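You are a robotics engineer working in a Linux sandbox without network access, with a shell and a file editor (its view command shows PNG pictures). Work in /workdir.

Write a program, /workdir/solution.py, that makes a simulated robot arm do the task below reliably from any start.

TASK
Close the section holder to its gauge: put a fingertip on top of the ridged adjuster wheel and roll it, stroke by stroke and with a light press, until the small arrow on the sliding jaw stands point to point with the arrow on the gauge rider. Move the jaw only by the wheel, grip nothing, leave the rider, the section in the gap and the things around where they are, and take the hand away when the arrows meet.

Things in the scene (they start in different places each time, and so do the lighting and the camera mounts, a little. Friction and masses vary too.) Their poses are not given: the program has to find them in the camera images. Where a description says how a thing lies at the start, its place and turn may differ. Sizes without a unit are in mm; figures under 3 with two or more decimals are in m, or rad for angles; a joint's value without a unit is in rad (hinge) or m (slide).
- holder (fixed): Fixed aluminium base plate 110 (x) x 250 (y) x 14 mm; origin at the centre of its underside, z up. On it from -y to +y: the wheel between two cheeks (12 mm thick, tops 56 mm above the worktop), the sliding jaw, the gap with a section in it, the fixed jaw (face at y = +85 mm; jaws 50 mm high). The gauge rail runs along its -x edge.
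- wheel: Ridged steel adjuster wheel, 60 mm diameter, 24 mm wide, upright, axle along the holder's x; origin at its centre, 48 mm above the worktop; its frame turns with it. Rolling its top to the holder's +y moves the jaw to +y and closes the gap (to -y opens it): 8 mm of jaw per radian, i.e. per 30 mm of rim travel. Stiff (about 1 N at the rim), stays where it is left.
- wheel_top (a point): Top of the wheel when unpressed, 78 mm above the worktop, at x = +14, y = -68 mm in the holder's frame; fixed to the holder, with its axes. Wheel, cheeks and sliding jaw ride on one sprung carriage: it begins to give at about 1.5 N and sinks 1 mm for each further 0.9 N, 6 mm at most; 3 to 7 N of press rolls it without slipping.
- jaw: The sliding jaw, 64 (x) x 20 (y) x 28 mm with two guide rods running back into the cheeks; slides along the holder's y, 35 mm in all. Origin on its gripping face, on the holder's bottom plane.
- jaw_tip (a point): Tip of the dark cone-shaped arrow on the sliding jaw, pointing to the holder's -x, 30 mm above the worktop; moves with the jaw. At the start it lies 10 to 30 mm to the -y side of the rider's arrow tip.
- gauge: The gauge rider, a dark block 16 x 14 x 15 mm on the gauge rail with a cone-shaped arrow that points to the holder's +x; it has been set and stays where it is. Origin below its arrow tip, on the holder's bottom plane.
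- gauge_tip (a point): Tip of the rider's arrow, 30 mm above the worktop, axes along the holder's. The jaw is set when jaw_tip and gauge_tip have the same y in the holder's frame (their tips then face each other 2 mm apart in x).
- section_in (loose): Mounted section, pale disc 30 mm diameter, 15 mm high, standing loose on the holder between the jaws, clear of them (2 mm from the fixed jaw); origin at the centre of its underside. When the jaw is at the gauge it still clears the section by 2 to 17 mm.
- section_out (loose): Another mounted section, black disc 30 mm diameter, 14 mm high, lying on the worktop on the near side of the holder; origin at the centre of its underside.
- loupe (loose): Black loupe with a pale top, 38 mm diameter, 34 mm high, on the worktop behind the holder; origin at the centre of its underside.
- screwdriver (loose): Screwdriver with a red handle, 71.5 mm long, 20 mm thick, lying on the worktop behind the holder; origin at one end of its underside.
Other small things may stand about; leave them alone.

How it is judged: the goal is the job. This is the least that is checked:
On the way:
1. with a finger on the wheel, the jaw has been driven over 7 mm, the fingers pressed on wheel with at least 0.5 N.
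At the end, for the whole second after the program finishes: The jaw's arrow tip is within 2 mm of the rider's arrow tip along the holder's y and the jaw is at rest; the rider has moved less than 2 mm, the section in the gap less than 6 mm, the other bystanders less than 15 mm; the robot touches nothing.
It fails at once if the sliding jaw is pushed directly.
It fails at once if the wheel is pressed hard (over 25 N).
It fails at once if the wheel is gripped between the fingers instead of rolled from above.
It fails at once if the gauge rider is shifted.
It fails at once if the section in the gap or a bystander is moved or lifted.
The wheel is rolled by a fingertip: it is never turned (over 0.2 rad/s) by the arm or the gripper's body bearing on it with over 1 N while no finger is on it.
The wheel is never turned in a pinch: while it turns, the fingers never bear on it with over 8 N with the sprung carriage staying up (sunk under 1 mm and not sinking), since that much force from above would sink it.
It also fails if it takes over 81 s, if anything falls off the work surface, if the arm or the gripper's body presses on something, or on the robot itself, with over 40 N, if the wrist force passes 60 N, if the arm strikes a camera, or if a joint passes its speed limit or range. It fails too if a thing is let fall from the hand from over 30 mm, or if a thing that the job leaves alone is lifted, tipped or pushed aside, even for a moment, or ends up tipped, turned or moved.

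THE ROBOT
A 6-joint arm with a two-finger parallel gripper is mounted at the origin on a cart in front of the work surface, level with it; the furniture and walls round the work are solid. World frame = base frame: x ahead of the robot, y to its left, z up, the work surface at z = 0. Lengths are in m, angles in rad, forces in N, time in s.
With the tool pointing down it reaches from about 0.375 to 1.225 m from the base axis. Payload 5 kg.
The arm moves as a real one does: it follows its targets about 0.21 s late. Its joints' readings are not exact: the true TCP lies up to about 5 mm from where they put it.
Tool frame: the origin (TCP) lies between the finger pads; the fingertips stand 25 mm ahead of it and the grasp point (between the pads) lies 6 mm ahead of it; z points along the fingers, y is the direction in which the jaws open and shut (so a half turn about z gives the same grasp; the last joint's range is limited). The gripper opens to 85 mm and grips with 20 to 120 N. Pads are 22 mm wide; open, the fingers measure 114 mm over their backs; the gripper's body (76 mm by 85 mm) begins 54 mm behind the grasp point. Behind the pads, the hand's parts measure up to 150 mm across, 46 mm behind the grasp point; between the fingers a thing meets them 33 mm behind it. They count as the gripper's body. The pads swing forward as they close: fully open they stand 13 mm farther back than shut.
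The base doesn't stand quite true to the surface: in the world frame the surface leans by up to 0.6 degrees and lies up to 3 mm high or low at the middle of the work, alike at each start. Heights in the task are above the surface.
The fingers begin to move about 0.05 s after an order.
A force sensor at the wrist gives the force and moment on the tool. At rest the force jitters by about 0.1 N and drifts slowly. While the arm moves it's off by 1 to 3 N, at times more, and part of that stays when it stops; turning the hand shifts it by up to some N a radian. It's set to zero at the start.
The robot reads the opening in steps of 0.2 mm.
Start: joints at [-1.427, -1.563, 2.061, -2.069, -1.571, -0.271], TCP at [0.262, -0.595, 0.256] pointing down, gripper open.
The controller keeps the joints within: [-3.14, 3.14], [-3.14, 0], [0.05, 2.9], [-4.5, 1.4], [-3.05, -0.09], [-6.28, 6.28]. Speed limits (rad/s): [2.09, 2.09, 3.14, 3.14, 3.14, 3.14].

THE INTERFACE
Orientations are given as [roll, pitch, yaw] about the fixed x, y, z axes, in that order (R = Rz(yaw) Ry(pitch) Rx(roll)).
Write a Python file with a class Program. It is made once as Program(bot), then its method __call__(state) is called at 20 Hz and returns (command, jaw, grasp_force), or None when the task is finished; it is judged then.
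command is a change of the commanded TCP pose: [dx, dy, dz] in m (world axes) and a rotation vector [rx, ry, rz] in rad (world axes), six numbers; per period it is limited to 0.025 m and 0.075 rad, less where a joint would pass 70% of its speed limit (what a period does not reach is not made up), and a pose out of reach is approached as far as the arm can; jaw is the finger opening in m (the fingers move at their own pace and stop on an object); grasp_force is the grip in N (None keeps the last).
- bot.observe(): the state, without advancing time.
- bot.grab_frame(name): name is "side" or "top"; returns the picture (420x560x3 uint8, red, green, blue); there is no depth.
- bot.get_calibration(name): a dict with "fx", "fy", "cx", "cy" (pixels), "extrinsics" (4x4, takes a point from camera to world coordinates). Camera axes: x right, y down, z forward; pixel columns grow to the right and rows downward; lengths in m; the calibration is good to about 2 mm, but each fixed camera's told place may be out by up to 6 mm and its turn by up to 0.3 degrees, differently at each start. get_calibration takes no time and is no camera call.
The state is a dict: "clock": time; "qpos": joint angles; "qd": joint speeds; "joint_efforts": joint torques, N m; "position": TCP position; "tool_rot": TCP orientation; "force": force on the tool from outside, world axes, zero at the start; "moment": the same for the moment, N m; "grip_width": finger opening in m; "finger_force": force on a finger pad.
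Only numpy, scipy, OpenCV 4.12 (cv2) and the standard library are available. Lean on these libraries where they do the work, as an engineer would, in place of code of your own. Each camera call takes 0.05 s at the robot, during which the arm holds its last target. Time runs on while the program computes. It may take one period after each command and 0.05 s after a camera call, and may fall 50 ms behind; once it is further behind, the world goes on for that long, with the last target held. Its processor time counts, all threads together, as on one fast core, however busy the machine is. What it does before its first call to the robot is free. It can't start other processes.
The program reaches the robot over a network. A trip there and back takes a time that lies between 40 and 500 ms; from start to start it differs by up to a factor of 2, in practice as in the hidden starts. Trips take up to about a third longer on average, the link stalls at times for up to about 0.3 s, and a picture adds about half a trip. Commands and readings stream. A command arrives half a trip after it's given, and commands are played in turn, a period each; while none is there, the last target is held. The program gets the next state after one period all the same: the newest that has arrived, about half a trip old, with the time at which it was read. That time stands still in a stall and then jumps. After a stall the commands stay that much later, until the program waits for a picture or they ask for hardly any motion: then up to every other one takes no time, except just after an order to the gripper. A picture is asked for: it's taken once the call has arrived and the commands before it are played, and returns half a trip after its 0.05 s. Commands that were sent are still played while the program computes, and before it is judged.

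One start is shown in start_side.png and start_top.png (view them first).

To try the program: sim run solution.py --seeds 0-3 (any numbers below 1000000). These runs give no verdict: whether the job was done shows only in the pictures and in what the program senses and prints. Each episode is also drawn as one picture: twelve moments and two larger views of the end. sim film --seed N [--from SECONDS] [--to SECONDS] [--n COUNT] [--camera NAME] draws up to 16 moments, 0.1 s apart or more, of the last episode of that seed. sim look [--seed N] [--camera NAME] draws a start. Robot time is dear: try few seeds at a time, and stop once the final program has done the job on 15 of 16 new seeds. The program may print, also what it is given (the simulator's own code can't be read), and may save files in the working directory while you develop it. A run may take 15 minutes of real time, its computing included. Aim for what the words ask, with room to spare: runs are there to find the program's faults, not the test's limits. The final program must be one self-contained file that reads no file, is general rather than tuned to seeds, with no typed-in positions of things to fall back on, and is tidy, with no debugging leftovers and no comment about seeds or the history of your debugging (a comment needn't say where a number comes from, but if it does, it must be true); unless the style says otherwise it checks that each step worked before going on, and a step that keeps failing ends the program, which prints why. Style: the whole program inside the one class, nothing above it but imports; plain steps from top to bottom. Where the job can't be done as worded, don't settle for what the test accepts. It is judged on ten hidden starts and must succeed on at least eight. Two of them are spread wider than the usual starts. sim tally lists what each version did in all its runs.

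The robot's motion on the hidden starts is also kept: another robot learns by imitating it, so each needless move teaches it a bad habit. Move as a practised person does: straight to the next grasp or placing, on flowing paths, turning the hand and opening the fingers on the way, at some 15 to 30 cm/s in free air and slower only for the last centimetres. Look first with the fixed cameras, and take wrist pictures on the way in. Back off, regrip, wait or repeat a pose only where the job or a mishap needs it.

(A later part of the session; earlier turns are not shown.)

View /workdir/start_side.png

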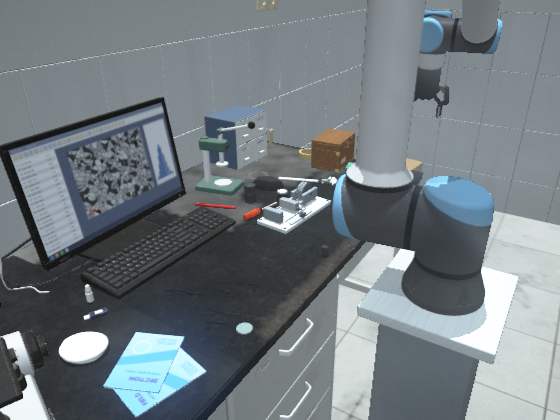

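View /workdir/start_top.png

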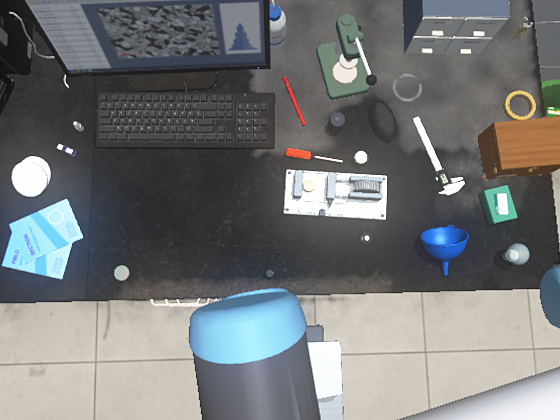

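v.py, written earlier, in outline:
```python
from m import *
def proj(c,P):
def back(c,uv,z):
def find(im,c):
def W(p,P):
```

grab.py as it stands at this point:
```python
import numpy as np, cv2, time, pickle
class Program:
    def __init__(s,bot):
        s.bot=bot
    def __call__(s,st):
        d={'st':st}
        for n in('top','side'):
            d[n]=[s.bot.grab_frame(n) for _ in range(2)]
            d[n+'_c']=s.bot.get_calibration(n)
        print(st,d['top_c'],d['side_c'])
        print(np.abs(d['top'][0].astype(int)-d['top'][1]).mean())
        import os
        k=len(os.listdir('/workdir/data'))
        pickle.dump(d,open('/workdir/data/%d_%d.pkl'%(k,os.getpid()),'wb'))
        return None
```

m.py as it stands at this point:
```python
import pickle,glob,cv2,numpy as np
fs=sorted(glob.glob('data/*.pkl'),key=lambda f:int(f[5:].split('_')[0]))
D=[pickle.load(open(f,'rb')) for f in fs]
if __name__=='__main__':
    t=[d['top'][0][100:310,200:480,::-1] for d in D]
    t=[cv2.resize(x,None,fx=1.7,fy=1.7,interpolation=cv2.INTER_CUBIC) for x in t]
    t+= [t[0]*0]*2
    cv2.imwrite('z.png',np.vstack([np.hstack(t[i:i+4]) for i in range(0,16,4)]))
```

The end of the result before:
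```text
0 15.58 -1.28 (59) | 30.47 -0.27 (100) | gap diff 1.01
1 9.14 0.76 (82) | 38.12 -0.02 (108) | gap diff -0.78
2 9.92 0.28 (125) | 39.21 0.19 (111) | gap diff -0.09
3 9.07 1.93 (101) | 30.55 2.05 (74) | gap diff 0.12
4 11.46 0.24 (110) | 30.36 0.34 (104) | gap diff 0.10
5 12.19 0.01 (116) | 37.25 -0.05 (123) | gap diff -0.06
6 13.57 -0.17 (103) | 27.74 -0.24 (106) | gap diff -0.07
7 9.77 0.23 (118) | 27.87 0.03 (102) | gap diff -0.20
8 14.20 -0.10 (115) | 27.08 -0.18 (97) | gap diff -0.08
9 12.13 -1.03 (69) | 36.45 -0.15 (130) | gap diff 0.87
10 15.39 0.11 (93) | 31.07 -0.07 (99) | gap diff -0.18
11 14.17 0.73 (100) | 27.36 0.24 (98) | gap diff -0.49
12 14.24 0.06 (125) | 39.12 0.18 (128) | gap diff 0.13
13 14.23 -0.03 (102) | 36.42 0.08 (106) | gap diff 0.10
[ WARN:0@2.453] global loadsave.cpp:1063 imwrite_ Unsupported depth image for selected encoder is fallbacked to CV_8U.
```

```bash
cd /workdir; cat > solution.py <<'E'
import cv2
import numpy as np
from scipy.ndimage import map_coordinates
from scipy.optimize import least_squares
from scipy.spatial.transform import Rotation
from scipy.special import comb


class Program:
    """Rolls the adjuster wheel with one fingertip until the jaw's arrow meets the rider's.

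    The shut hand leans away from the robot, so that only the outer fingertip meets the wheel
    and the top camera keeps the arrows in view. Hand positions are in the "wheel frame": the
    holder's axes, zero where the picture says that the fingertip touches the wheel's top.
    Units are m, rad, N and s.
    """

    PERIOD = 0.05
    TIME_LIMIT = 70.0

    # The holder.
    PLATE_SIZE = (0.110, 0.250)
    PLATE_TOP = 0.014
    WHEEL_TOP = np.array([0.014, -0.068, 0.078])
    WHEEL_RADIUS = 0.030
    JAW_PER_RIM = 8 / 30
    SPRING_PRELOAD = 1.5
    SPRING_RATE = 900.0
    SPRING_TRAVEL = 0.006

    # Outlines seen from above: holder x of both ends, half width at both ends, height.
    JAW_ARROW = ((-0.034, -0.024), (0.0014, 0.0055), 0.030)
    RIDER = ((-0.051, -0.043), (0.0071, 0.0071), 0.025)

    # The hand.
    LEAN = np.radians(25)
    FINGER_EDGE = np.array([0.0, -0.0075, 0.025])  # lowest edge of the leaning tip, tool frame
    FINGER_FLAT = 0.0075    # half length of that edge
    AIM_ACROSS = 0.006      # aim to the +x side, where the slanted tip still rests on the rim
    GRIP_FORCE = 40.0

    # The strokes.
    SEARCH = 0.010          # the wheel's top is felt for this far above and below its seen height
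    PRESS_DEPTH = 0.0034    # about 4.5 N
    TOUCH_FORCE = 1.0
    MAX_FORCE = 9.0
    FIRST_START = -0.006    # near the top, since the wheel's middle has not been felt yet
    MAX_STROKE = 0.032
    CLEARANCE = 0.004
    AWAY = 0.070
    TOLERANCE = 0.0008
    MAX_MISHAPS = 4

    def __init__(self, bot):
        self.bot = bot
        self.camera = bot.get_calibration("top")
        self.state = None
        self.target = None      # commanded hand position
        self.top = 0.0          # felt height of the wheel's top
        self.middle = 0.0       # felt y of the wheel's axle
        self.force_zero = 0.0
        self.contacts = []      # (y, unpressed height of the rim) wherever the finger pressed
        self.mishaps = 0
        self.steps = self.run()

    def __call__(self, state):
        self.state = state
        command = next(self.steps, None)
        return None if command is None else (command, 0.0, self.GRIP_FORCE)

    # ---- The job ----

    def run(self):
        try:
            yield from self.set_jaw()
        except RuntimeError as reason:
            print("Stopped:", reason)
            if self.target is not None:
                yield from self.take_hand_away()

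    def set_jaw(self):
        # 1. Find the holder and both arrows.
        gap = self.survey()

        # 2. Bring the fingertip over the wheel and feel for its top.
        yield from self.approach()
        yield from self.touch_down()
        travel = min(gap / self.JAW_PER_RIM, self.MAX_STROKE / 2 - self.FIRST_START)

        while True:
            # 3. Roll one stroke.
            known = len(self.contacts)
            rolled = yield from self.roll(travel)
            gap -= rolled * self.JAW_PER_RIM

            # 4. If that should have done it, take the hand away and check the arrows.
            if abs(gap) < self.TOLERANCE:
                yield from self.take_hand_away()
                gap = yield from self.look_at_gap(gap)
                if abs(gap) < self.TOLERANCE:
                    print(f"The arrows meet: {gap * 1000:+.1f} mm by the camera.")
                    return
                self.note_mishap(f"the arrows are still {gap * 1000:+.1f} mm apart")
                yield from self.swing_back(gap)

            # 5. Otherwise swing back, and look before the last stroke.
            else:
                yield from self.swing_back(gap)
                if abs(gap) <= self.MAX_STROKE * self.JAW_PER_RIM:
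                    gap = yield from self.look_at_gap(gap)

            # 6. Check that the stroke pressed the wheel, and set the finger down for the next.
            if self.state["clock"] > self.TIME_LIMIT:
                raise RuntimeError("out of time")
            travel = self.next_stroke(gap)
            if len(self.contacts) - known >= 3:
                self.fit_wheel()
                yield from self.set_down(self.middle - travel / 2)
            else:
                self.note_mishap("the finger did not press the wheel")
                yield from self.feel_again(travel)
                travel = np.clip(travel, self.FIRST_START - self.MAX_STROKE / 2,
                                 self.MAX_STROKE / 2 - self.FIRST_START)

    def next_stroke(self, gap):
        """Signed rim travel of the next of the fewest equal strokes that close the gap."""
        rim = gap / self.JAW_PER_RIM
        return rim / max(1, np.ceil(abs(rim) / self.MAX_STROKE))

    def note_mishap(self, what):
        self.mishaps += 1
        if self.mishaps > self.MAX_MISHAPS:
            raise RuntimeError(f"too many mishaps, the last: {what}")
        print("Trying again:", what)

    # ---- Seeing ----

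    def survey(self):
        """Sets up the wheel frame and returns how far the jaw has to go."""
        picture = self.bot.grab_frame("top")
        self.origin, self.axes = self.find_plate(picture)
        self.rider_y = self.find_outline(picture, self.RIDER, 0.0, 0.075)
        if self.rider_y is None:
            raise RuntimeError("the gauge rider is not to be seen")
        self.jaw_y = self.find_outline(picture, self.JAW_ARROW, self.rider_y - 0.040, self.rider_y)
        if self.jaw_y is None:
            raise RuntimeError("the jaw's arrow is not to be seen")

        down = Rotation.from_euler("xyz", [np.pi, 0, -np.pi / 2])
        self.tool = self.axes * Rotation.from_euler("y", self.LEAN) * down
        aim = self.origin + self.axes.apply(self.WHEEL_TOP + [self.AIM_ACROSS, 0, 0])
        self.wheel_origin = aim - self.tool.apply(self.FINGER_EDGE)
        gap = self.rider_y - self.jaw_y
        print(f"The jaw has {gap * 1000:.1f} mm to go.")
        return gap

    def find_plate(self, picture):
        """Origin and axes of the holder: the bright patch that has the plate's size."""
        best = (np.inf,)
        for level in (110, 140, 170):
            bright = (picture.min(axis=2) > level).astype(np.uint8)
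            for contour in cv2.findContours(bright, cv2.RETR_EXTERNAL, cv2.CHAIN_APPROX_NONE)[0]:
                if len(contour) < 150:
                    continue
                outline = self.to_world(contour[:, 0], self.PLATE_TOP)[:, :2]
                centre, size, angle = cv2.minAreaRect((outline * 1000).astype(np.float32))
                if size[0] > size[1]:
                    size, angle = size[::-1], angle + 90
                misfit = np.abs(np.divide(size, 1000) - self.PLATE_SIZE).sum()
                best = min(best, (misfit, centre, (angle + 90) % 180 - 90))
        if best[0] > 0.015:
            raise RuntimeError("the holder is not to be seen")
        _, centre, yaw = best
        return np.array([*centre, 0]) / 1000, Rotation.from_euler("z", yaw, degrees=True)

    def find_outline(self, picture, shape, y_from, y_to):
        """Holder y at which a dark shape's two edges show best, or None if they don't show."""
        ends, half_widths, z = shape
        grey = cv2.cvtColor(picture, cv2.COLOR_RGB2GRAY).astype(float)
        y = np.arange(y_from, y_to, 0.0001)
        x, half_width = np.linspace(*ends, 20), np.linspace(*half_widths, 20)
        across = np.array([[-1], [1]]) * (half_width + np.array([[[0.0013]], [[-0.0013]]]))
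        points = np.stack(np.broadcast_arrays(x, y[:, None, None, None] + across, z), axis=-1)
        u, v = self.to_pixels(self.origin + points @ self.axes.as_matrix().T)
        outside, inside = map_coordinates(grey, [v, u], order=3).mean(axis=3).swapaxes(0, 1)
        contrast = outside - inside
        best = contrast.sum(axis=1).argmax()
        clear = contrast[best].mean() > 25 and contrast[best].min() > 5 and 0 < best < len(y) - 1
        return y[best] if clear else None

    def look_at_gap(self, expected_gap):
        """Measures how far the jaw still has to go, moving the hand aside if it hides the arrow."""
        y_from, y_to = sorted((self.jaw_y, self.rider_y - expected_gap))
        for retry in (False, True):
            if retry:
                aside = np.array([0, -0.080, self.top + self.AWAY])
                yield from self.glide([self.target * [1, 1, 0] + aside * [0, 0, 1], aside], 1.0)
            picture = self.bot.grab_frame("top")
            jaw_y = self.find_outline(picture, self.JAW_ARROW, y_from - 0.004, y_to + 0.004)
            if jaw_y is not None:
                self.jaw_y = jaw_y
                return self.rider_y - jaw_y
        raise RuntimeError("the jaw's arrow is hidden")

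    def to_world(self, pixels, z):
        c, pose = self.camera, self.camera["extrinsics"]
        flat = (pixels - [c["cx"], c["cy"]]) / [c["fx"], c["fy"]]
        rays = np.c_[flat, np.ones(len(flat))] @ pose[:3, :3].T
        return pose[:3, 3] + rays * (z - pose[2, 3]) / rays[:, 2:]

    def to_pixels(self, points):
        c, pose = self.camera, self.camera["extrinsics"]
        x, y, z = np.moveaxis((points - pose[:3, 3]) @ pose[:3, :3], -1, 0)
        return c["fx"] * x / z + c["cx"], c["fy"] * y / z + c["cy"]

    # ---- Feeling ----

    def position(self):
        return self.axes.apply(self.state["position"] - self.wheel_origin, inverse=True)

    def press(self):
        return self.state["force"][2] - self.force_zero

    def sink(self):
        """How far the present press has sunk the sprung carriage."""
        sink = (self.press() - self.SPRING_PRELOAD) / self.SPRING_RATE
        return np.clip(sink, 0, self.SPRING_TRAVEL)

    def rim_drop(self, offset):
        """How much lower the fingertip meets the rim at this offset from the axle."""
        overhang = np.clip(np.abs(offset) - self.FINGER_FLAT, 0, self.WHEEL_RADIUS)
        return self.WHEEL_RADIUS - np.sqrt(self.WHEEL_RADIUS ** 2 - overhang ** 2)

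    def note_contact(self):
        _, y, z = self.position()
        if z < self.top + 0.002 and self.press() > self.SPRING_PRELOAD + 0.5:
            self.contacts.append((y, z + self.sink()))

    def fit_wheel(self):
        """Fits the wheel's top and middle to the presses felt so far."""
        y, z = np.transpose(self.contacts)

        def misfit(guess):
            top, middle = guess
            return np.r_[(top - self.rim_drop(y - middle) - z) / 0.0007, middle / 0.004]

        self.top, self.middle = least_squares(misfit, [self.top, self.middle], loss="soft_l1",
                                              x_scale=0.001).x

    # ---- Moving ----

    def approach(self):
        """One arc from the start to just above the wheel, turning and shutting the hand."""
        self.target = self.position()
        hover = np.array([0, self.FIRST_START, self.SEARCH])
        corner = np.r_[hover[:2], max(self.target[2], 2 * self.AWAY)]
        length = np.linalg.norm(corner - self.target) + np.linalg.norm(hover - corner)
        turn = self.tool * Rotation.from_euler("xyz", self.state["tool_rot"]).inv()
        yield from self.glide([corner, hover], length / 0.22, turn.as_rotvec())

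    def touch_down(self):
        """Lowers the finger until it presses the wheel.

        The target never leads the last reading by more than the press depth, so a slow link
        makes the touch slower but not harder.
        """
        zero_above = self.target[2] - 0.002
        free, felt = [], set()
        while len(felt) < 2:
            z = self.position()[2]
            if z > zero_above:
                free.append(self.state["force"][2])
                self.force_zero = np.median(free[-7:])
            elif self.press() > self.TOUCH_FORCE:
                felt.add(self.state["clock"])
            else:
                felt.clear()
            if z < -self.SEARCH or self.state["clock"] > self.TIME_LIMIT:
                raise RuntimeError("the finger does not find the wheel")
            self.top = z + self.sink()
            lower = np.clip(self.target[2] - (self.top - self.PRESS_DEPTH), 0, 0.0007)
            yield self.step_to(self.target - [0, 0, lower])
        yield from self.glide([self.on_rim(self.target[1])], 0.1)

    def feel_again(self, travel):
        """Forgets what was felt and touches down afresh near the wheel's middle."""
        self.contacts.clear()
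        start = self.middle + np.sign(travel) * self.FIRST_START
        yield from self.glide([np.array([0, start, self.top + self.SEARCH / 2])], 0.6)
        yield from self.touch_down()

    def on_rim(self, y):
        return np.array([0, y, self.top - self.rim_drop(y - self.middle) - self.PRESS_DEPTH])

    def set_down(self, y):
        above = np.array([0, y, self.top + self.CLEARANCE])
        seconds = 0.45 + np.linalg.norm(above - self.target) / 0.12
        yield from self.glide([above, above, self.on_rim(y)], seconds)

    def roll(self, travel):
        """Draws the pressing finger along the rim and returns how far it went."""
        start = self.target[1]
        for share in self.ease(0.35 + abs(travel) / 0.055):
            if self.press() > self.MAX_FORCE:
                self.note_mishap("the press grew too hard")
                break
            yield self.step_to(self.on_rim(start + share * travel))
            self.note_contact()
        return self.target[1] - start

    def swing_back(self, gap):
        """Lifts off and arcs over to just above the start of the next stroke."""
        above = np.array([0, self.middle - self.next_stroke(gap) / 2, self.top + self.CLEARANCE])
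        lifted = np.r_[self.target[:2], above[2] + 0.003]
        seconds = 0.65 + np.linalg.norm(above - self.target) / 0.12
        for command in self.glide([lifted, lifted, above + [0, 0, 0.003], above], seconds):
            yield command
            self.note_contact()

    def take_hand_away(self):
        away = np.r_[self.target[:2], max(self.target[2], self.top + self.AWAY)]
        for command in self.glide([self.target, away], 0.8):
            yield command
            self.note_contact()

    def glide(self, points, seconds, turn=np.zeros(3)):
        """Follows the Bezier curve from the present target along the given control points."""
        points = np.array([self.target, *points])
        order = len(points) - 1
        k = np.arange(order + 1)
        turned = 0.0
        for share in self.ease(seconds):
            weights = comb(order, k) * share ** k * (1 - share) ** (order - k)
            turn_share = 1 - (1 - share) ** 2
            yield self.step_to(weights @ points, turn * (turn_share - turned))
            turned = turn_share

    def ease(self, seconds):
        """Shares of the way, one for each period, that start and end at rest."""
        t = np.linspace(0, 1, int(np.ceil(seconds / self.PERIOD)) + 1)[1:]
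        return t * t * (3 - 2 * t)

    def step_to(self, target, turn=np.zeros(3)):
        shift = self.axes.apply(target - self.target)
        self.target = target
        return np.r_[shift, turn]
E
cat > mkdev.py <<'E'
import sys
s=open('solution.py').read().replace('class Program:','class Base:')
s+='''
import pickle
class Bot:
    def __init__(s,b): s.b=b;s.I=[]
    def get_calibration(s,n): return s.b.get_calibration(n)
    def grab_frame(s,n):
        s.I.append(s.b.grab_frame(n));return s.I[-1]
class Program(Base):
    def __init__(s,bot):
        super().__init__(Bot(bot));s.L=[]
    def __call__(s,st):
        r=super().__call__(st)
        if s.target is not None:s.L.append([st['clock'],*s.target,*s.position(),*s.axes.apply(st['force'],inverse=True),s.force_zero])
        if r is None:
            pickle.dump(dict(L=np.array(s.L),I=s.bot.I,c=s.camera,p=[*s.origin[:2],s.axes.as_rotvec()[2]],rider=s.rider_y,jaw=s.jaw_y),open('/workdir/log/d_%.4f.pkl'%s.origin[1],'wb'))
            print('pose',np.round(s.origin[:2],3),round(s.axes.as_rotvec()[2],2),'rider now %+.2f'%(1000*((s.find_outline(s.bot.I[-1],s.RIDER,0,.075) or 9)-s.rider_y)))
        return r
    def look_at_gap(s,e):
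        g=yield from super().look_at_gap(e);print('  look t=%.1f expected %.2f seen %.2f'%(s.state['clock'],e*1e3,g*1e3));return g
    def roll(s,t):
        print('  stroke %.1f from %.1f top %.1f middle %.1f zero %.1f t=%.1f'%(t*1e3,s.target[1]*1e3,s.top*1e3,s.middle*1e3,s.force_zero,s.state['clock']))
        return (yield from super().roll(t))
'''
s+=''.join('    '+a+'\n' for a in sys.argv[1:])
open('dev.py','w').write(s)
E
python3 mkdev.py; sim run dev.py --seeds 0-3
```

```text
seed 0: stopped at 0.28 s: the program stopped with an error, or used up its computing time (0.28 s)
  peaks (forces smoothed over 0.04 s; joint_speed as a share of its limit): {'wrist_N': 0.01, 'joint_speed': 0.0}
  printed:
    Traceback (most recent call last):
      File "/workdir/dev.py", line 361, in __call__
        pickle.dump(dict(L=np.array(s.L),I=s.bot.I,c=s.camera,p=[*s.origin[:2],s.axes.as_rotvec()[2]],rider=s.rider_y,jaw=s.jaw_y),open('/workdir/log/d_%.4f.pkl'%s.origin[1],'wb'))
                                                                                                                          ^^^^^^^
    AttributeError: 'Program' object has no attribute 'jaw_y'
    Stopped: the gauge rider is not to be seen
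seed 1: ran (13.19 s)
  peaks (forces smoothed over 0.04 s; joint_speed as a share of its limit): {'wrist_N': 4.77, 'joint_speed': 0.34}
  printed:
    The jaw has 16.1 mm to go.
      stroke 22.0 from -6.0 top 3.0 middle 0.0 zero 0.1 t=5.3
      stroke 19.2 from -16.5 top 2.4 middle -6.9 zero 0.1 t=7.5
      look t=9.0 expected 5.12 seen 6.40
      stroke 24.0 from -18.9 top 2.3 middle -6.9 zero 0.1 t=9.9
      look t=11.5 expected 0.00 seen 0.20
    The arrows meet: +0.2 mm by the camera.
    pose [0.472 0.001] 0.36 rider now -0.80
seed 2: ran (13.82 s)
  peaks (forces smoothed over 0.04 s; joint_speed as a share of its limit): {'wrist_N': 5.15, 'joint_speed': 0.34}
  printed:
    The jaw has 21.6 mm to go.
      stroke 22.0 from -6.0 top 2.8 middle 0.0 zero 0.2 t=5.4
      stroke 29.5 from -18.2 top 2.4 middle -3.5 zero 0.2 t=7.6
      look t=9.4 expected 7.87 seen 7.60
      stroke 28.5 from -17.2 top 2.1 middle -3.0 zero 0.2 t=10.3
      look t=12.1 expected 0.00 seen -0.00
    The arrows meet: -0.0 mm by the camera.
    pose [0.467 0.004] -0.33 rider now +0.00
seed 3: ran (15.73 s)
  peaks (forces smoothed over 0.04 s; joint_speed as a share of its limit): {'wrist_N': 5.5, 'joint_speed': 0.31}
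  printed:
    The jaw has 29.1 mm to go.
      stroke 22.0 from -6.0 top 1.6 middle 0.0 zero -0.1 t=4.9
      stroke 29.0 from -7.5 top 1.8 middle 7.0 zero -0.1 t=7.2
      stroke 29.0 from -8.2 top 1.8 middle 6.3 zero -0.1 t=9.5
      look t=11.4 expected 7.74 seen 8.20
      stroke 30.7 from -9.8 top 1.7 middle 5.6 zero -0.1 t=12.3
      look t=14.0 expected 0.00 seen -0.10
    The arrows meet: -0.1 mm by the camera.
    pose [ 0.487 -0.111] 0.07 rider now +0.00
seed 1 drawn, picture: /workdir/pics/film_22_1.png
seed 2 drawn, picture: /workdir/pics/film_22_2.png
seed 3 drawn, picture: /workdir/pics/film_22_3.png
4 run
```

```bash
cd /workdir; cat > e.py <<'E'
from v import *
from solution import Program
import time
class B:
    def __init__(s,d):s.d=d
    def get_calibration(s,n):return s.d['top_c']
for d in D:
    P=Program(B(d));t=time.process_time();P.origin,P.axes=P.find_plate(d['top'][0]);b=find(d['top'][0],d['top_c'])
    print(np.round((P.origin[:2]-b[1:3])*1e3,1),'%.2f'%np.degrees(P.axes.as_rotvec()[2]-b[3]),[P.find_outline(im,P.RIDER,0,.075) for im in d['top']],time.process_time()-t)
E
python3 e.py
cat > show.py <<'E'
from v import *
import sys,os
fs=sorted(glob.glob('log/d_*'),key=os.path.getmtime)[-int(sys.argv[1]):];o=[]
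for f in fs:
    if os.path.getsize(f)==0: continue
    d=pickle.load(open(f,'rb'));r=[]
    for im in (d['I'][0],d['I'][-1]):
        z=rect(im,d['c'],d['p'],np.arange(15,-62,-.25),d['rider']*1e3+np.arange(30,-45,-.25),28)[...,::-1].copy()
        for a in(0,290):cv2.line(z,(120,a),(120,a+18),(0,0,255))
        r.append(z)
    o.append(np.hstack(r))
    L=d['L'];fz=L[:,9]-L[:,10];print(f,'max',fz.max().round(1))
while len(o)%3:o.append(o[0]*0)
cv2.imwrite('z.png',np.vstack([np.hstack(o[i:i+3]) for i in range(0,len(o),3)]))
E
python3 show.py 4; python3 -c "
import pickle,numpy as np,glob
np.set_printoptions(suppress=True,precision=1,linewidth=200)
L=pickle.load(open(glob.glob('log/d_0.001*')[0],'rb'))['L'];L[:,1:7]*=1e3;print(L[60::2][:,[0,2,3,5,6,7,8,9]])"
```

View /workdir/z.png

```text
[ 0.1 -0. ] 0.00 [np.float64(0.0303), np.float64(0.0303)] 0.11026972600000007
[485.2 355.9] -73.98 [None, None] 0.11453622200000013
[ 0.1 -0.1] 0.01 [np.float64(0.0395), np.float64(0.0395)] 0.11909999100000013
[-0.1 -0.2] -0.05 [np.float64(0.0328), np.float64(0.0328)] 0.1237497620000001
[ 0. -0.] 0.00 [np.float64(0.0307), np.float64(0.0307)] 0.10939432800000004
[0. 0.] 0.00 [np.float64(0.0371), np.float64(0.0371)] 0.11260065200000002
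[ 0.1 -0.2] -0.02 [np.float64(0.027700000000000002), np.float64(0.027700000000000002)] 0.10561532000000007
[-0.  -0.2] -0.00 [np.float64(0.028), np.float64(0.028)] 0.10538504299999985
[-0.  -0.1] 0.01 [np.float64(0.027), np.float64(0.027)] 0.11017865100000002
[ 0.1 -0.4] 0.04 [np.float64(0.0368), np.float64(0.0368)] 0.11011028699999992
[-0.3 -0.3] -0.11 [np.float64(0.0313), np.float64(0.0313)] 0.10205836499999998
[ 0.2 -0.1] -0.06 [np.float64(0.027600000000000003), np.float64(0.027600000000000003)] 0.11126769300000028
[0.2 0.1] -0.02 [np.float64(0.0392), np.float64(0.0392)] 0.10189336900000034
[ 0.1 -0.1] -0.09 [np.float64(0.036500000000000005), np.float64(0.036500000000000005)] 0.11285013300000024
log/d_0.0015.pkl max 4.7
log/d_0.0040.pkl max 5.0
log/d_-0.1112.pkl max 5.5
[[  3.2  -6.2  16.4 -14.   45.    1.   -0.4  -1.4]
 [  3.3  -6.   12.9 -11.   37.6   0.2   0.8  -0.3]
 [  3.4  -6.   10.7  -8.9  30.8   0.7  -0.3   0.1]
 [  3.5  -6.   10.   -7.7  25.2  -0.    0.3  -0.5]
 [  3.6  -6.   10.   -6.8  20.    0.2  -0.   -0.9]
 [  3.7  -6.   10.   -6.4  16.1  -0.2   0.   -0.6]
 [  3.8  -6.    9.3  -6.1  12.7   0.2   0.1  -0.3]
 [  3.9  -6.    7.9  -6.   11.2  -0.2   0.2  -0.1]
 [  4.   -6.    7.1  -6.   10.5   0.1   0.2  -0.1]
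 [  4.1  -6.    6.6  -6.   10.    0.4   0.1  -0. ]
 [  4.2  -6.    6.1  -6.    9.5  -0.    0.    0.1]
 [  4.3  -6.    5.   -6.    8.4   0.3   0.1  -0. ]
 [  4.4  -6.    4.2  -6.    7.6   0.    0.2   0.2]
 [  4.5  -6.    3.6  -6.    7.    0.2   0.1   0.3]
 [  4.6  -6.    2.8  -6.    6.2   0.2  -0.    0.1]
 [  4.7  -6.    2.1  -6.    5.5   0.1  -0.2  -0.2]
 [  4.8  -6.    1.2  -6.    4.6   0.2   0.1   0.2]
 [  4.9  -6.    0.6  -6.    4.    0.2  -0.1   0.1]
 [  5.   -6.   -0.2  -6.    3.2  -0.1  -0.2   0.3]
 [  5.1  -6.   -1.   -6.    2.4   0.2   0.5   1.5]
 [  5.2  -6.   -0.7  -6.    1.7   0.1   0.6   2.5]
 [  5.3  -5.7  -0.4  -6.    1.   -0.2   0.7   3.1]
 [  5.4  -3.7  -0.4  -6.1   0.3  -0.4   0.8   3.5]
 [  5.5  -0.3  -0.4  -6.1  -0.3  -0.2   0.9   4.1]
 [  5.6   3.9  -0.4  -6.   -0.4  -0.3   0.9   4.2]
 [  5.7   8.3  -0.4  -5.8  -0.3  -0.7  -1.2   4. ]
 [  5.8  12.1  -0.7  -4.8  -0.2  -0.6  -1.3   3.7]
 [  5.9  14.9  -1.3  -1.5  -0.2  -1.1  -1.    3.5]
 [  6.   16.   -1.6   1.8  -0.2  -1.1  -1.1   3.8]
 [  6.1  16.   -0.1   3.8  -0.2  -0.7  -1.4   4. ]
 [  6.2  15.8   3.2   9.   -0.5  -0.3   0.1   2.7]
 [  6.3  14.6   6.5  12.7  -0.9   0.   -0.3   1.8]
 [  6.4  10.9   8.6  14.4  -1.1   0.2  -0.    1.7]
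 [  6.5   4.6   9.3  15.5  -0.    0.   -0.1  -0.3]
 [  6.6  -2.5   9.1  15.6   1.4   0.    0.2  -0. ]
 [  6.7  -7.5   8.3  14.7   4.5  -0.8  -0.2   0.2]
 [  6.8  -9.4   7.4  12.1   6.8  -0.    0.9  -0.8]
 [  6.9  -9.6   7.    6.9   8.3  -0.3   0.4  -0.4]
 [  7.  -11.2   6.9   1.1   8.7  -0.3   0.1  -0.2]
 [  7.1 -14.1   6.4  -3.6   8.4  -0.1   0.2   0.2]
 [  7.2 -15.9   5.1  -7.    7.8  -0.1  -0.1  -0.4]
 [  7.3 -16.4   2.3  -8.6   7.4  -0.1  -0.2  -0.3]
 [  7.4 -16.5  -0.6 -10.2   7.1  -0.2  -0.1  -0. ]
 [  7.5 -16.2  -1.1 -12.7   6.5  -0.1  -0.2   0.4]
 [  7.6 -14.2  -1.  -14.6   5.4   0.1   0.1  -0.2]
 [  7.7 -10.9  -1.  -15.6   3.3   0.3  -0.1   0.1]
 [  7.8  -6.9  -1.  -16.1   1.2   0.3   1.1   3. ]
 [  7.9  -2.9  -1.  -16.    0.1   0.3   0.1   3.2]
 [  8.    0.5  -1.  -14.8  -0.4  -0.4  -1.4   4.3]
 [  8.1   2.5  -1.1 -12.3  -0.6  -0.4  -1.3   4.4]
 [  8.2   2.7  -0.7  -8.9  -0.7  -0.4  -0.8   3.7]
 [  8.3   2.7   2.   -7.1  -0.7  -0.9  -1.3   4.2]
 [  8.4   2.1   5.3  -2.2  -0.8  -0.5  -1.3   4.6]
 [  8.5  -0.1   7.7   0.6  -0.8  -0.8  -0.7   4.2]
 [  8.6  -4.6   8.7   1.6  -0.4  -0.6  -0.3   3.3]
 [  8.7 -10.3   8.5   2.1   1.2  -0.4  -0.9   1.9]
 [  8.8 -14.6   7.7   2.    3.4   0.4   0.2  -0.4]
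 [  8.9 -16.3   6.8   1.2   5.2  -0.2   0.1   0. ]
 [  9.  -16.5   6.4  -2.4   7.3   0.    0.2  -0.2]
 [  9.4 -17.1   6.3 -15.8   6.7   0.    0.2   0. ]
 [  9.5 -18.2   6.  -16.1   6.5   0.    0.1  -0.2]
 [  9.6 -18.8   4.2 -16.4   6.4   0.2   0.1  -0. ]
 [  9.7 -18.9   0.7 -16.6   6.4   0.3   0.2   0.1]
 [  9.8 -18.9  -1.4 -17.3   6.2   0.    0.2   0.3]
 [  9.9 -17.9  -1.3 -17.8   5.8  -0.    0.2   0.1]
 [ 10.  -15.1  -1.1 -18.4   4.2   0.3  -0.1   0.1]
 [ 10.1 -11.3  -1.1 -18.7   1.6   0.6   0.    2.5]
 [ 10.2  -6.9  -1.1 -18.6  -0.1   0.3  -0.4   3.2]
 [ 10.3  -2.5  -1.1 -17.7  -0.5   0.1  -2.3   3.9]
 [ 10.4   1.4  -1.1 -15.7  -0.7  -0.3  -1.8   4.6]
 [ 10.6   4.1  -1.3 -11.9  -0.8  -0.8  -1.9   4. ]
 [ 10.6   5.1  -1.4  -8.2  -0.8  -0.9  -1.8   4.1]
 [ 10.7   5.1  -1.3  -4.8  -0.9  -1.2  -1.3   4.1]
 [ 10.8   5.1   0.4  -2.2  -0.9  -1.   -0.6   4.5]
 [ 10.9   5.1   5.9   1.   -1.   -0.7  -0.7   4.2]
 [ 11.    5.1  17.    3.7  -1.1  -0.7  -0.5   4.5]
 [ 11.1   5.1  33.    4.5  -0.8  -0.4  -0.4   3.5]
 [ 11.2   5.1  51.    4.8   1.3   0.   -0.4   1.5]
 [ 11.3   5.1  66.1   5.1   6.5   0.4   1.   -0.7]
 [ 11.4   5.1  72.3   5.1  16.2  -0.4  -0.7  -1.4]]
```

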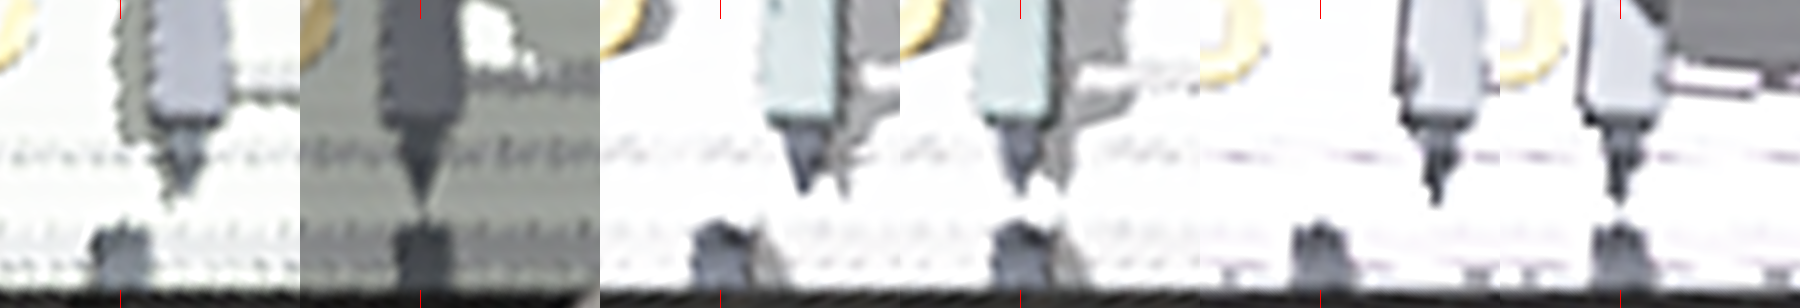

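```bash
cd /workdir; python3 - <<'E'
s=open('solution.py').read()
def rep(a,b):
    global s
    assert s.count(a)==1,a
    s=s.replace(a,b)
def between(a,b,new):
    global s
    i=s.index(a);j=s.index(b,i);s=s[:i]+new+s[j:]
rep("""    FIRST_START = -0.006    # near the top, since the wheel's middle has not been felt yet
""","""    FIRST_START = -0.004    # the first stroke is short and starts near the top,
    FIRST_STROKE = 0.016    # since the wheel's middle has not been felt yet
""")
rep("""        yield from self.touch_down()
        travel = min(gap / self.JAW_PER_RIM, self.MAX_STROKE / 2 - self.FIRST_START)
""","""        yield from self.touch_down()
        travel = self.first_stroke(gap)
""")
between("            travel = self.next_stroke(gap)\n","    def next_stroke",'''            if len(self.contacts) - known >= 3:
                self.fit_wheel()
                travel = self.next_stroke(gap)
                yield from self.set_down(self.middle - travel / 2)
            else:
                self.note_mishap("the finger did not press the wheel")
                travel = self.first_stroke(gap)
                yield from self.feel_again(self.middle + np.sign(travel) * self.FIRST_START)

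    def first_stroke(self, gap):
        return np.clip(gap / self.JAW_PER_RIM, -self.FIRST_STROKE, self.FIRST_STROKE)

''')
between("        self.origin, self.axes = self.find_plate","        down = Rot",'''        for self.origin, self.axes in self.find_plates(picture):
            self.rider_y = self.find_outline(picture, self.RIDER, 0.0, 0.075)
            if self.rider_y is None:
                continue
            self.jaw_y = self.find_outline(picture, self.JAW_ARROW,
                                           self.rider_y - 0.040, self.rider_y)
            if self.jaw_y is not None:
                break
        else:
            raise RuntimeError("no holder with both arrows is to be seen")

''')
between("    def find_plate(","    def find_outline",'''    def find_plates(self, picture):
        """Origin and axes of each bright rectangle of about the plate's size, best first."""
        found = []
        for level in (110, 140, 170):
            bright = (picture.min(axis=2) > level).astype(np.uint8)
            for contour in cv2.findContours(bright, cv2.RETR_EXTERNAL, cv2.CHAIN_APPROX_NONE)[0]:
                if len(contour) < 150:
                    continue
                outline = self.to_world(contour[:, 0], self.PLATE_TOP)[:, :2].astype(np.float32)
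                centre, size, angle = cv2.minAreaRect(outline)
                if size[0] > size[1]:
                    size, angle = size[::-1], angle + 90
                misfit = np.abs(np.divide(size, self.PLATE_SIZE) - 1).sum()
                unfilled = 1 - cv2.contourArea(outline) / np.prod(size)
                if misfit < 0.1 and unfilled < 0.4:
                    found.append((misfit + unfilled, centre, (angle + 90) % 180 - 90))
        return [(np.array([*centre, 0]), Rotation.from_euler("z", yaw, degrees=True))
                for _, centre, yaw in sorted(found)]

''')
between("        clear = contrast","    def to_world",'''        edges = contrast[best] / outside[best]
        clear = edges.mean() > 0.12 and edges.min() > 0.03 and 0 < best < len(y) - 1
        return y[best] if clear else None

    def look_at_gap(self, expected_gap):
        """Measures how far the jaw still has to go, moving the hand aside if it hides the arrow."""
        y_from, y_to = sorted((self.jaw_y, self.rider_y - expected_gap))
        for retry in (False, True):
            if retry:
                above = np.r_[self.target[:2], self.top + self.AWAY]
                yield from self.glide([above, above - [0, self.AWAY, 0]], 1.0)
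            picture = self.bot.grab_frame("top")
            jaw_y = self.find_outline(picture, self.JAW_ARROW, y_from - 0.004, y_to + 0.004)
            if jaw_y is not None:
                break
        else:
            raise RuntimeError("the jaw's arrow is hidden")

        # Shadows bias a reading a little, so the rider's first reading is averaged with this one.
        rider_y = self.find_outline(picture, self.RIDER, self.rider_y - 0.003, self.rider_y + 0.003)
        self.jaw_y = jaw_y
        return (self.rider_y if rider_y is None else (self.rider_y + rider_y) / 2) - jaw_y

''')
between("    def feel_again","        yield from self.touch_down()\n\n    def on_rim",'''    def feel_again(self, y):
        """Forgets the presses felt so far and touches down afresh."""
        self.contacts.clear()
        yield from self.glide([np.array([0, y, self.top + self.SEARCH / 2])], 0.6)
''')
rep("lifted = np.r_[self.target[:2], above[2] + 0.003]","lifted = np.r_[self.target[:2], max(self.target[2], above[2] + 0.003)]")
rep("""above], seconds):
            yield command
            self.note_contact()
""","""above], seconds):
            yield command
            self.note_contact()
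        while self.position()[2] < self.top and self.state["clock"] < self.TIME_LIMIT:
            yield self.step_to(self.target)
            self.note_contact()
""")
rep("Lifts off and arcs over to just above the start of the next stroke.","Arcs over to just above the next stroke's start, until the readings show the lift.")
open('solution.py','w').write(s)
E
sed -i "s/P.origin,P.axes=P.find_plate(d\['top'\]\[0\])/C=P.find_plates(d['top'][0]);P.origin,P.axes=C[0];print(len(C),end=' ')/" e.py; python3 e.py; python3 mkdev.py; sim run dev.py --seeds 0,5,8,11,12,14 | grep -v drawn; python3 show.py 6
```

View /workdir/z.png

```text
5 [-0.2  0. ] -0.04 [np.float64(0.030100000000000002), np.float64(0.030100000000000002)] 0.11422768900000002
6 [0. 0.] -0.01 [np.float64(0.0381), np.float64(0.0381)] 0.121122489
5 [ 0.1 -0.1] 0.01 [np.float64(0.0395), np.float64(0.0395)] 0.11157151599999993
4 [-0.1 -0.2] -0.05 [np.float64(0.0328), np.float64(0.0328)] 0.11211569900000007
3 [-0.1  0. ] -0.02 [np.float64(0.030600000000000002), np.float64(0.030600000000000002)] 0.10959884800000008
4 [-0.1 -0. ] 0.00 [np.float64(0.037200000000000004), np.float64(0.037200000000000004)] 0.11248263599999997
5 [ 0.1 -0.2] -0.02 [np.float64(0.027700000000000002), np.float64(0.027700000000000002)] 0.1320340499999999
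4 [-0.  -0.2] -0.00 [np.float64(0.028), np.float64(0.028)] 0.12248091599999977
4 [-0.  -0.1] 0.01 [np.float64(0.027), np.float64(0.027)] 0.11963795600000005
4 [ 0.1 -0.4] 0.04 [np.float64(0.0368), np.float64(0.0368)] 0.1168696800000002
4 [-0.3 -0.3] -0.11 [np.float64(0.0313), np.float64(0.0313)] 0.10947222499999976
3 [ 0.2 -0.1] -0.06 [np.float64(0.027600000000000003), np.float64(0.027600000000000003)] 0.11659534599999999
5 [0.2 0.1] -0.02 [np.float64(0.0392), np.float64(0.0392)] 0.10646489699999995
5 [ 0.1 -0.1] -0.09 [np.float64(0.036500000000000005), np.float64(0.036500000000000005)] 0.10971201399999986
seed 0: ran (16.18 s)
  peaks (forces smoothed over 0.04 s; joint_speed as a share of its limit): {'wrist_N': 5.3, 'joint_speed': 0.36}
  printed:
    The jaw has 28.1 mm to go.
      stroke 16.0 from -4.0 top 3.6 middle 0.0 zero -0.1 t=5.7
      stroke 29.8 from -16.6 top 3.0 middle -1.7 zero -0.1 t=7.7
      stroke 29.8 from -12.2 top 2.8 middle 2.7 zero -0.1 t=10.1
      look t=11.9 expected 7.94 seen 8.40
      stroke 31.5 from -14.1 top 2.7 middle 1.7 zero -0.1 t=12.8
      look t=14.5 expected 0.00 seen -0.40
    The arrows meet: -0.4 mm by the camera.
    pose [0.456 0.137] 0.26 rider now +0.00
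seed 5: ran (16.05 s)
  peaks (forces smoothed over 0.04 s; joint_speed as a share of its limit): {'wrist_N': 5.27, 'joint_speed': 0.33}
  printed:
    The jaw has 25.0 mm to go.
      stroke 16.0 from -4.0 top 2.3 middle 0.0 zero 0.1 t=5.7
      stroke 25.9 from -12.8 top 2.2 middle 0.2 zero 0.1 t=7.7
      stroke 25.9 from -10.7 top 2.1 middle 2.2 zero 0.1 t=9.9
      look t=11.7 expected 6.91 seen 7.30
      stroke 27.4 from -12.2 top 2.0 middle 1.5 zero 0.1 t=12.6
      look t=14.2 expected 0.00 seen 0.10
    The arrows meet: +0.1 mm by the camera.
    pose [ 0.459 -0.019] -0.22 rider now +0.00
seed 8: ran (13.58 s)
  peaks (forces smoothed over 0.04 s; joint_speed as a share of its limit): {'wrist_N': 4.92, 'joint_speed': 0.36}
  printed:
    The jaw has 12.8 mm to go.
      stroke 16.0 from -4.0 top 3.3 middle 0.0 zero 0.3 t=6.0
      stroke 16.0 from -9.2 top 2.9 middle -1.2 zero 0.3 t=8.0
      look t=9.4 expected 4.27 seen 4.70
      stroke 17.6 from -8.7 top 2.8 middle 0.1 zero 0.3 t=10.2
      look t=11.8 expected 0.00 seen 0.20
    The arrows meet: +0.2 mm by the camera.
    pose [0.461 0.131] 0.23 rider now +0.00
seed 11: ran (12.86 s)
  peaks (forces smoothed over 0.04 s; joint_speed as a share of its limit): {'wrist_N': 4.86, 'joint_speed': 0.36}
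  printed:
    The jaw has 12.6 mm to go.
      stroke 16.0 from -4.0 top 2.3 middle 0.0 zero 0.1 t=5.0
      look t=6.6 expected 8.33 seen 8.55
      stroke 16.0 from -8.0 top 2.1 middle 0.0 zero 0.1 t=7.4
      look t=8.9 expected 4.28 seen 4.35
      stroke 16.3 from -6.9 top 2.0 middle 1.2 zero 0.1 t=9.7
      look t=11.2 expected 0.00 seen 0.05
    The arrows meet: +0.1 mm by the camera.
    pose [ 0.443 -0.09 ] -0.38 rider now +0.10
seed 12: ran (16.52 s)
  peaks (forces smoothed over 0.04 s; joint_speed as a share of its limit): {'wrist_N': 5.09, 'joint_speed': 0.33}
  printed:
    The jaw has 25.1 mm to go.
      stroke 16.0 from -4.0 top 3.3 middle 0.0 zero 0.2 t=6.0
      stroke 26.0 from -16.3 top 3.1 middle -3.2 zero 0.2 t=8.0
      stroke 26.0 from -14.8 top 2.9 middle -1.7 zero 0.2 t=10.3
      look t=12.1 expected 6.94 seen 7.60
      stroke 28.5 from -15.9 top 2.9 middle -1.6 zero 0.2 t=13.0
      look t=14.7 expected 0.00 seen 0.00
    The arrows meet: +0.0 mm by the camera.
    pose [0.456 0.147] -0.26 rider now +0.00
seed 14: ran (15.54 s)
  peaks (forces smoothed over 0.04 s; joint_speed as a share of its limit): {'wrist_N': 4.94, 'joint_speed': 0.32}
  printed:
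    The jaw has 25.6 mm to go.
      stroke 16.0 from -4.0 top 2.7 middle 0.0 zero 0.1 t=5.2
      stroke 26.7 from -20.1 top 2.1 middle -6.8 zero 0.1 t=7.2
      stroke 26.7 from -19.5 top 2.0 middle -6.2 zero 0.1 t=9.4
      look t=11.2 expected 7.11 seen 8.10
      stroke 30.4 from -20.9 top 1.9 middle -5.7 zero 0.1 t=12.1
      look t=13.9 expected 0.00 seen 0.35
    The arrows meet: +0.4 mm by the camera.
    pose [ 0.505 -0.049] 0.29 rider now +0.10
6 run
log/d_-0.0901.pkl max 4.7
log/d_0.1367.pkl max 5.2
log/d_0.1312.pkl max 4.7
log/d_-0.0186.pkl max 5.2
log/d_-0.0492.pkl max 5.0
log/d_0.1468.pkl max 5.4
```

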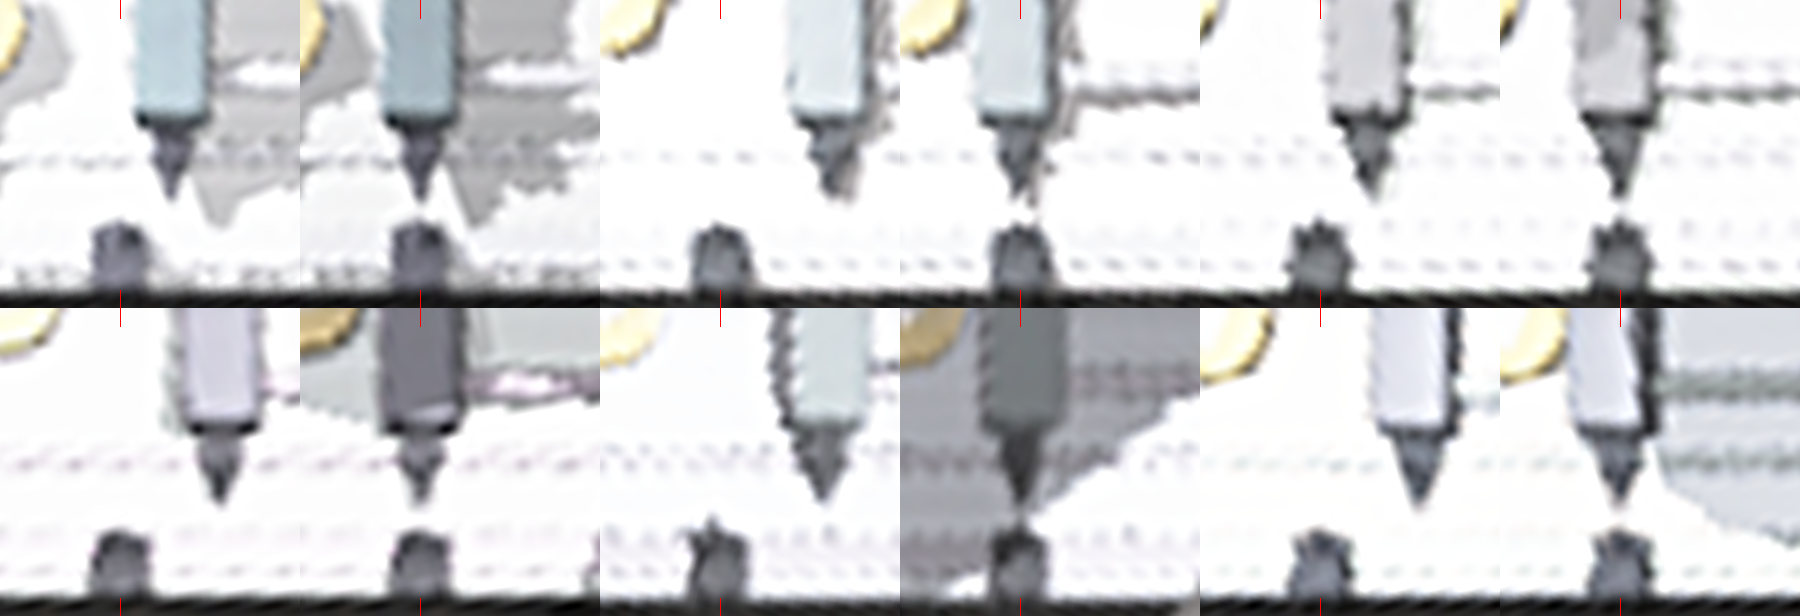

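```bash
cd /workdir; python3 - <<'E'
s=open('solution.py').read()
def rep(a,b):
    global s
    assert s.count(a)==1,a
    s=s.replace(a,b)
rep("""    MAX_STROKE = 0.032
""","""    STROKE = 0.032
    LONGEST_STROKE = 0.037  # allowed where it saves a further stroke
""")
rep("""                if abs(gap) <= self.MAX_STROKE * self.JAW_PER_RIM:
                    gap = yield from self.look_at_gap(gap)
""","""                if abs(gap) <= self.LONGEST_STROKE * self.JAW_PER_RIM:
                    gap = yield from self.look_at_gap(gap)
""")
rep("""        return rim / max(1, np.ceil(abs(rim) / self.MAX_STROKE))""","""        return rim if abs(rim) <= self.LONGEST_STROKE else rim / np.ceil(abs(rim) / self.STROKE)""")
open('solution.py','w').write(s)
E
t(){ s=$1; shift; echo "=== $*"; python3 mkdev.py "$@"; sim run dev.py --seeds $s | grep -v -e drawn -e "1 run"; }
t 4 "AIM_ACROSS=-0.006"
t 9 "AIM_ACROSS=0.018"
t 3 "WHEEL_TOP=np.array([0.014,-0.077,0.078])"
t 14 "WHEEL_TOP=np.array([0.014,-0.059,0.078])" "JAW_PER_RIM=6.3/30"
t 7 "LEAN=np.radians(10)" "TOUCH_FORCE=0.15"
python3 show.py 5
```

View /workdir/z.png

```text
=== AIM_ACROSS=-0.006
seed 4: ran (13.73 s)
  peaks (forces smoothed over 0.04 s; joint_speed as a share of its limit): {'wrist_N': 5.24, 'joint_speed': 0.3}
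  printed:
    The jaw has 18.9 mm to go.
      stroke 16.0 from -4.0 top -1.4 middle 0.0 zero 0.1 t=5.7
      stroke 27.4 from -17.3 top -1.5 middle -3.6 zero 0.1 t=7.7
      look t=9.5 expected 7.32 seen 7.70
      stroke 28.9 from -13.3 top -1.7 middle 1.1 zero 0.1 t=10.3
      look t=12.0 expected 0.00 seen -0.30
    The arrows meet: -0.3 mm by the camera.
    pose [ 0.481 -0.062] -0.01 rider now +0.00
=== AIM_ACROSS=0.018
seed 9: ran (16.12 s)
  peaks (forces smoothed over 0.04 s; joint_speed as a share of its limit): {'wrist_N': 5.11, 'joint_speed': 0.31}
  printed:
    The jaw has 25.3 mm to go.
      stroke 16.0 from -4.0 top -2.2 middle 0.0 zero -0.1 t=5.6
      stroke 26.3 from -16.2 top -2.8 middle -3.1 zero -0.1 t=7.7
      stroke 26.3 from -13.0 top -3.0 middle 0.2 zero -0.1 t=10.0
      look t=11.6 expected 7.01 seen 8.40
      stroke 31.5 from -16.3 top -3.1 middle -0.5 zero -0.1 t=12.6
      look t=14.3 expected 0.00 seen 0.15
    The arrows meet: +0.2 mm by the camera.
    pose [ 0.488 -0.152] 0.22 rider now -0.10
=== WHEEL_TOP=np.array([0.014,-0.077,0.078])
seed 3: ran (16.12 s)
  peaks (forces smoothed over 0.04 s; joint_speed as a share of its limit): {'wrist_N': 6.63, 'joint_speed': 0.3}
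  printed:
    The jaw has 29.1 mm to go.
      stroke 16.0 from -4.0 top -0.5 middle 0.0 zero -0.2 t=5.3
      stroke 31.0 from -12.6 top 0.5 middle 2.9 zero -0.2 t=7.3
      stroke 31.0 from 0.1 top 1.7 middle 15.7 zero -0.2 t=9.8
      look t=11.7 expected 8.28 seen 9.30
      stroke 34.9 from -2.1 top 1.6 middle 15.3 zero -0.2 t=12.6
      look t=14.4 expected 0.00 seen 0.00
    The arrows meet: +0.0 mm by the camera.
    pose [ 0.487 -0.111] 0.07 rider now +0.00
=== WHEEL_TOP=np.array([0.014,-0.059,0.078]) JAW_PER_RIM=6.3/30
seed 14: ran (17.72 s)
  peaks (forces smoothed over 0.04 s; joint_speed as a share of its limit): {'wrist_N': 5.27, 'joint_speed': 0.33}
  printed:
    The jaw has 25.6 mm to go.
      stroke 16.0 from -4.0 top 1.9 middle 0.0 zero 0.1 t=5.2
      stroke 26.5 from -13.2 top 1.3 middle 0.0 zero 0.1 t=7.2
      stroke 26.5 from -28.1 top 1.8 middle -14.8 zero 0.1 t=9.6
      stroke 26.5 from -27.8 top 1.8 middle -14.6 zero 0.1 t=11.9
      look t=13.6 expected 5.56 seen 3.20
      stroke 15.2 from -22.6 top 1.8 middle -14.9 zero 0.1 t=14.4
      look t=15.9 expected 0.00 seen -0.80
    The arrows meet: -0.8 mm by the camera.
    pose [ 0.505 -0.049] 0.29 rider now +0.00
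=== LEAN=np.radians(10) TOUCH_FORCE=0.15
seed 7: ran (17.3 s)
  peaks (forces smoothed over 0.04 s; joint_speed as a share of its limit): {'wrist_N': 5.21, 'joint_speed': 0.35}
  printed:
    The jaw has 17.8 mm to go.
      stroke 16.0 from -4.0 top 3.6 middle 0.0 zero 0.2 t=5.9
      stroke 25.4 from -14.9 top 3.3 middle -2.3 zero 0.2 t=7.9
      look t=11.0 expected 6.77 seen 6.80
      stroke 25.5 from -11.2 top 3.1 middle 1.6 zero 0.2 t=12.6
      look t=15.6 expected 0.00 seen 0.10
    The arrows meet: +0.1 mm by the camera.
    pose [0.487 0.188] -0.22 rider now +0.00
log/d_-0.0617.pkl max 5.0
log/d_-0.1518.pkl max 5.2
log/d_-0.1112.pkl max 6.7
log/d_-0.0492.pkl max 5.3
log/d_0.1884.pkl max 4.6
```

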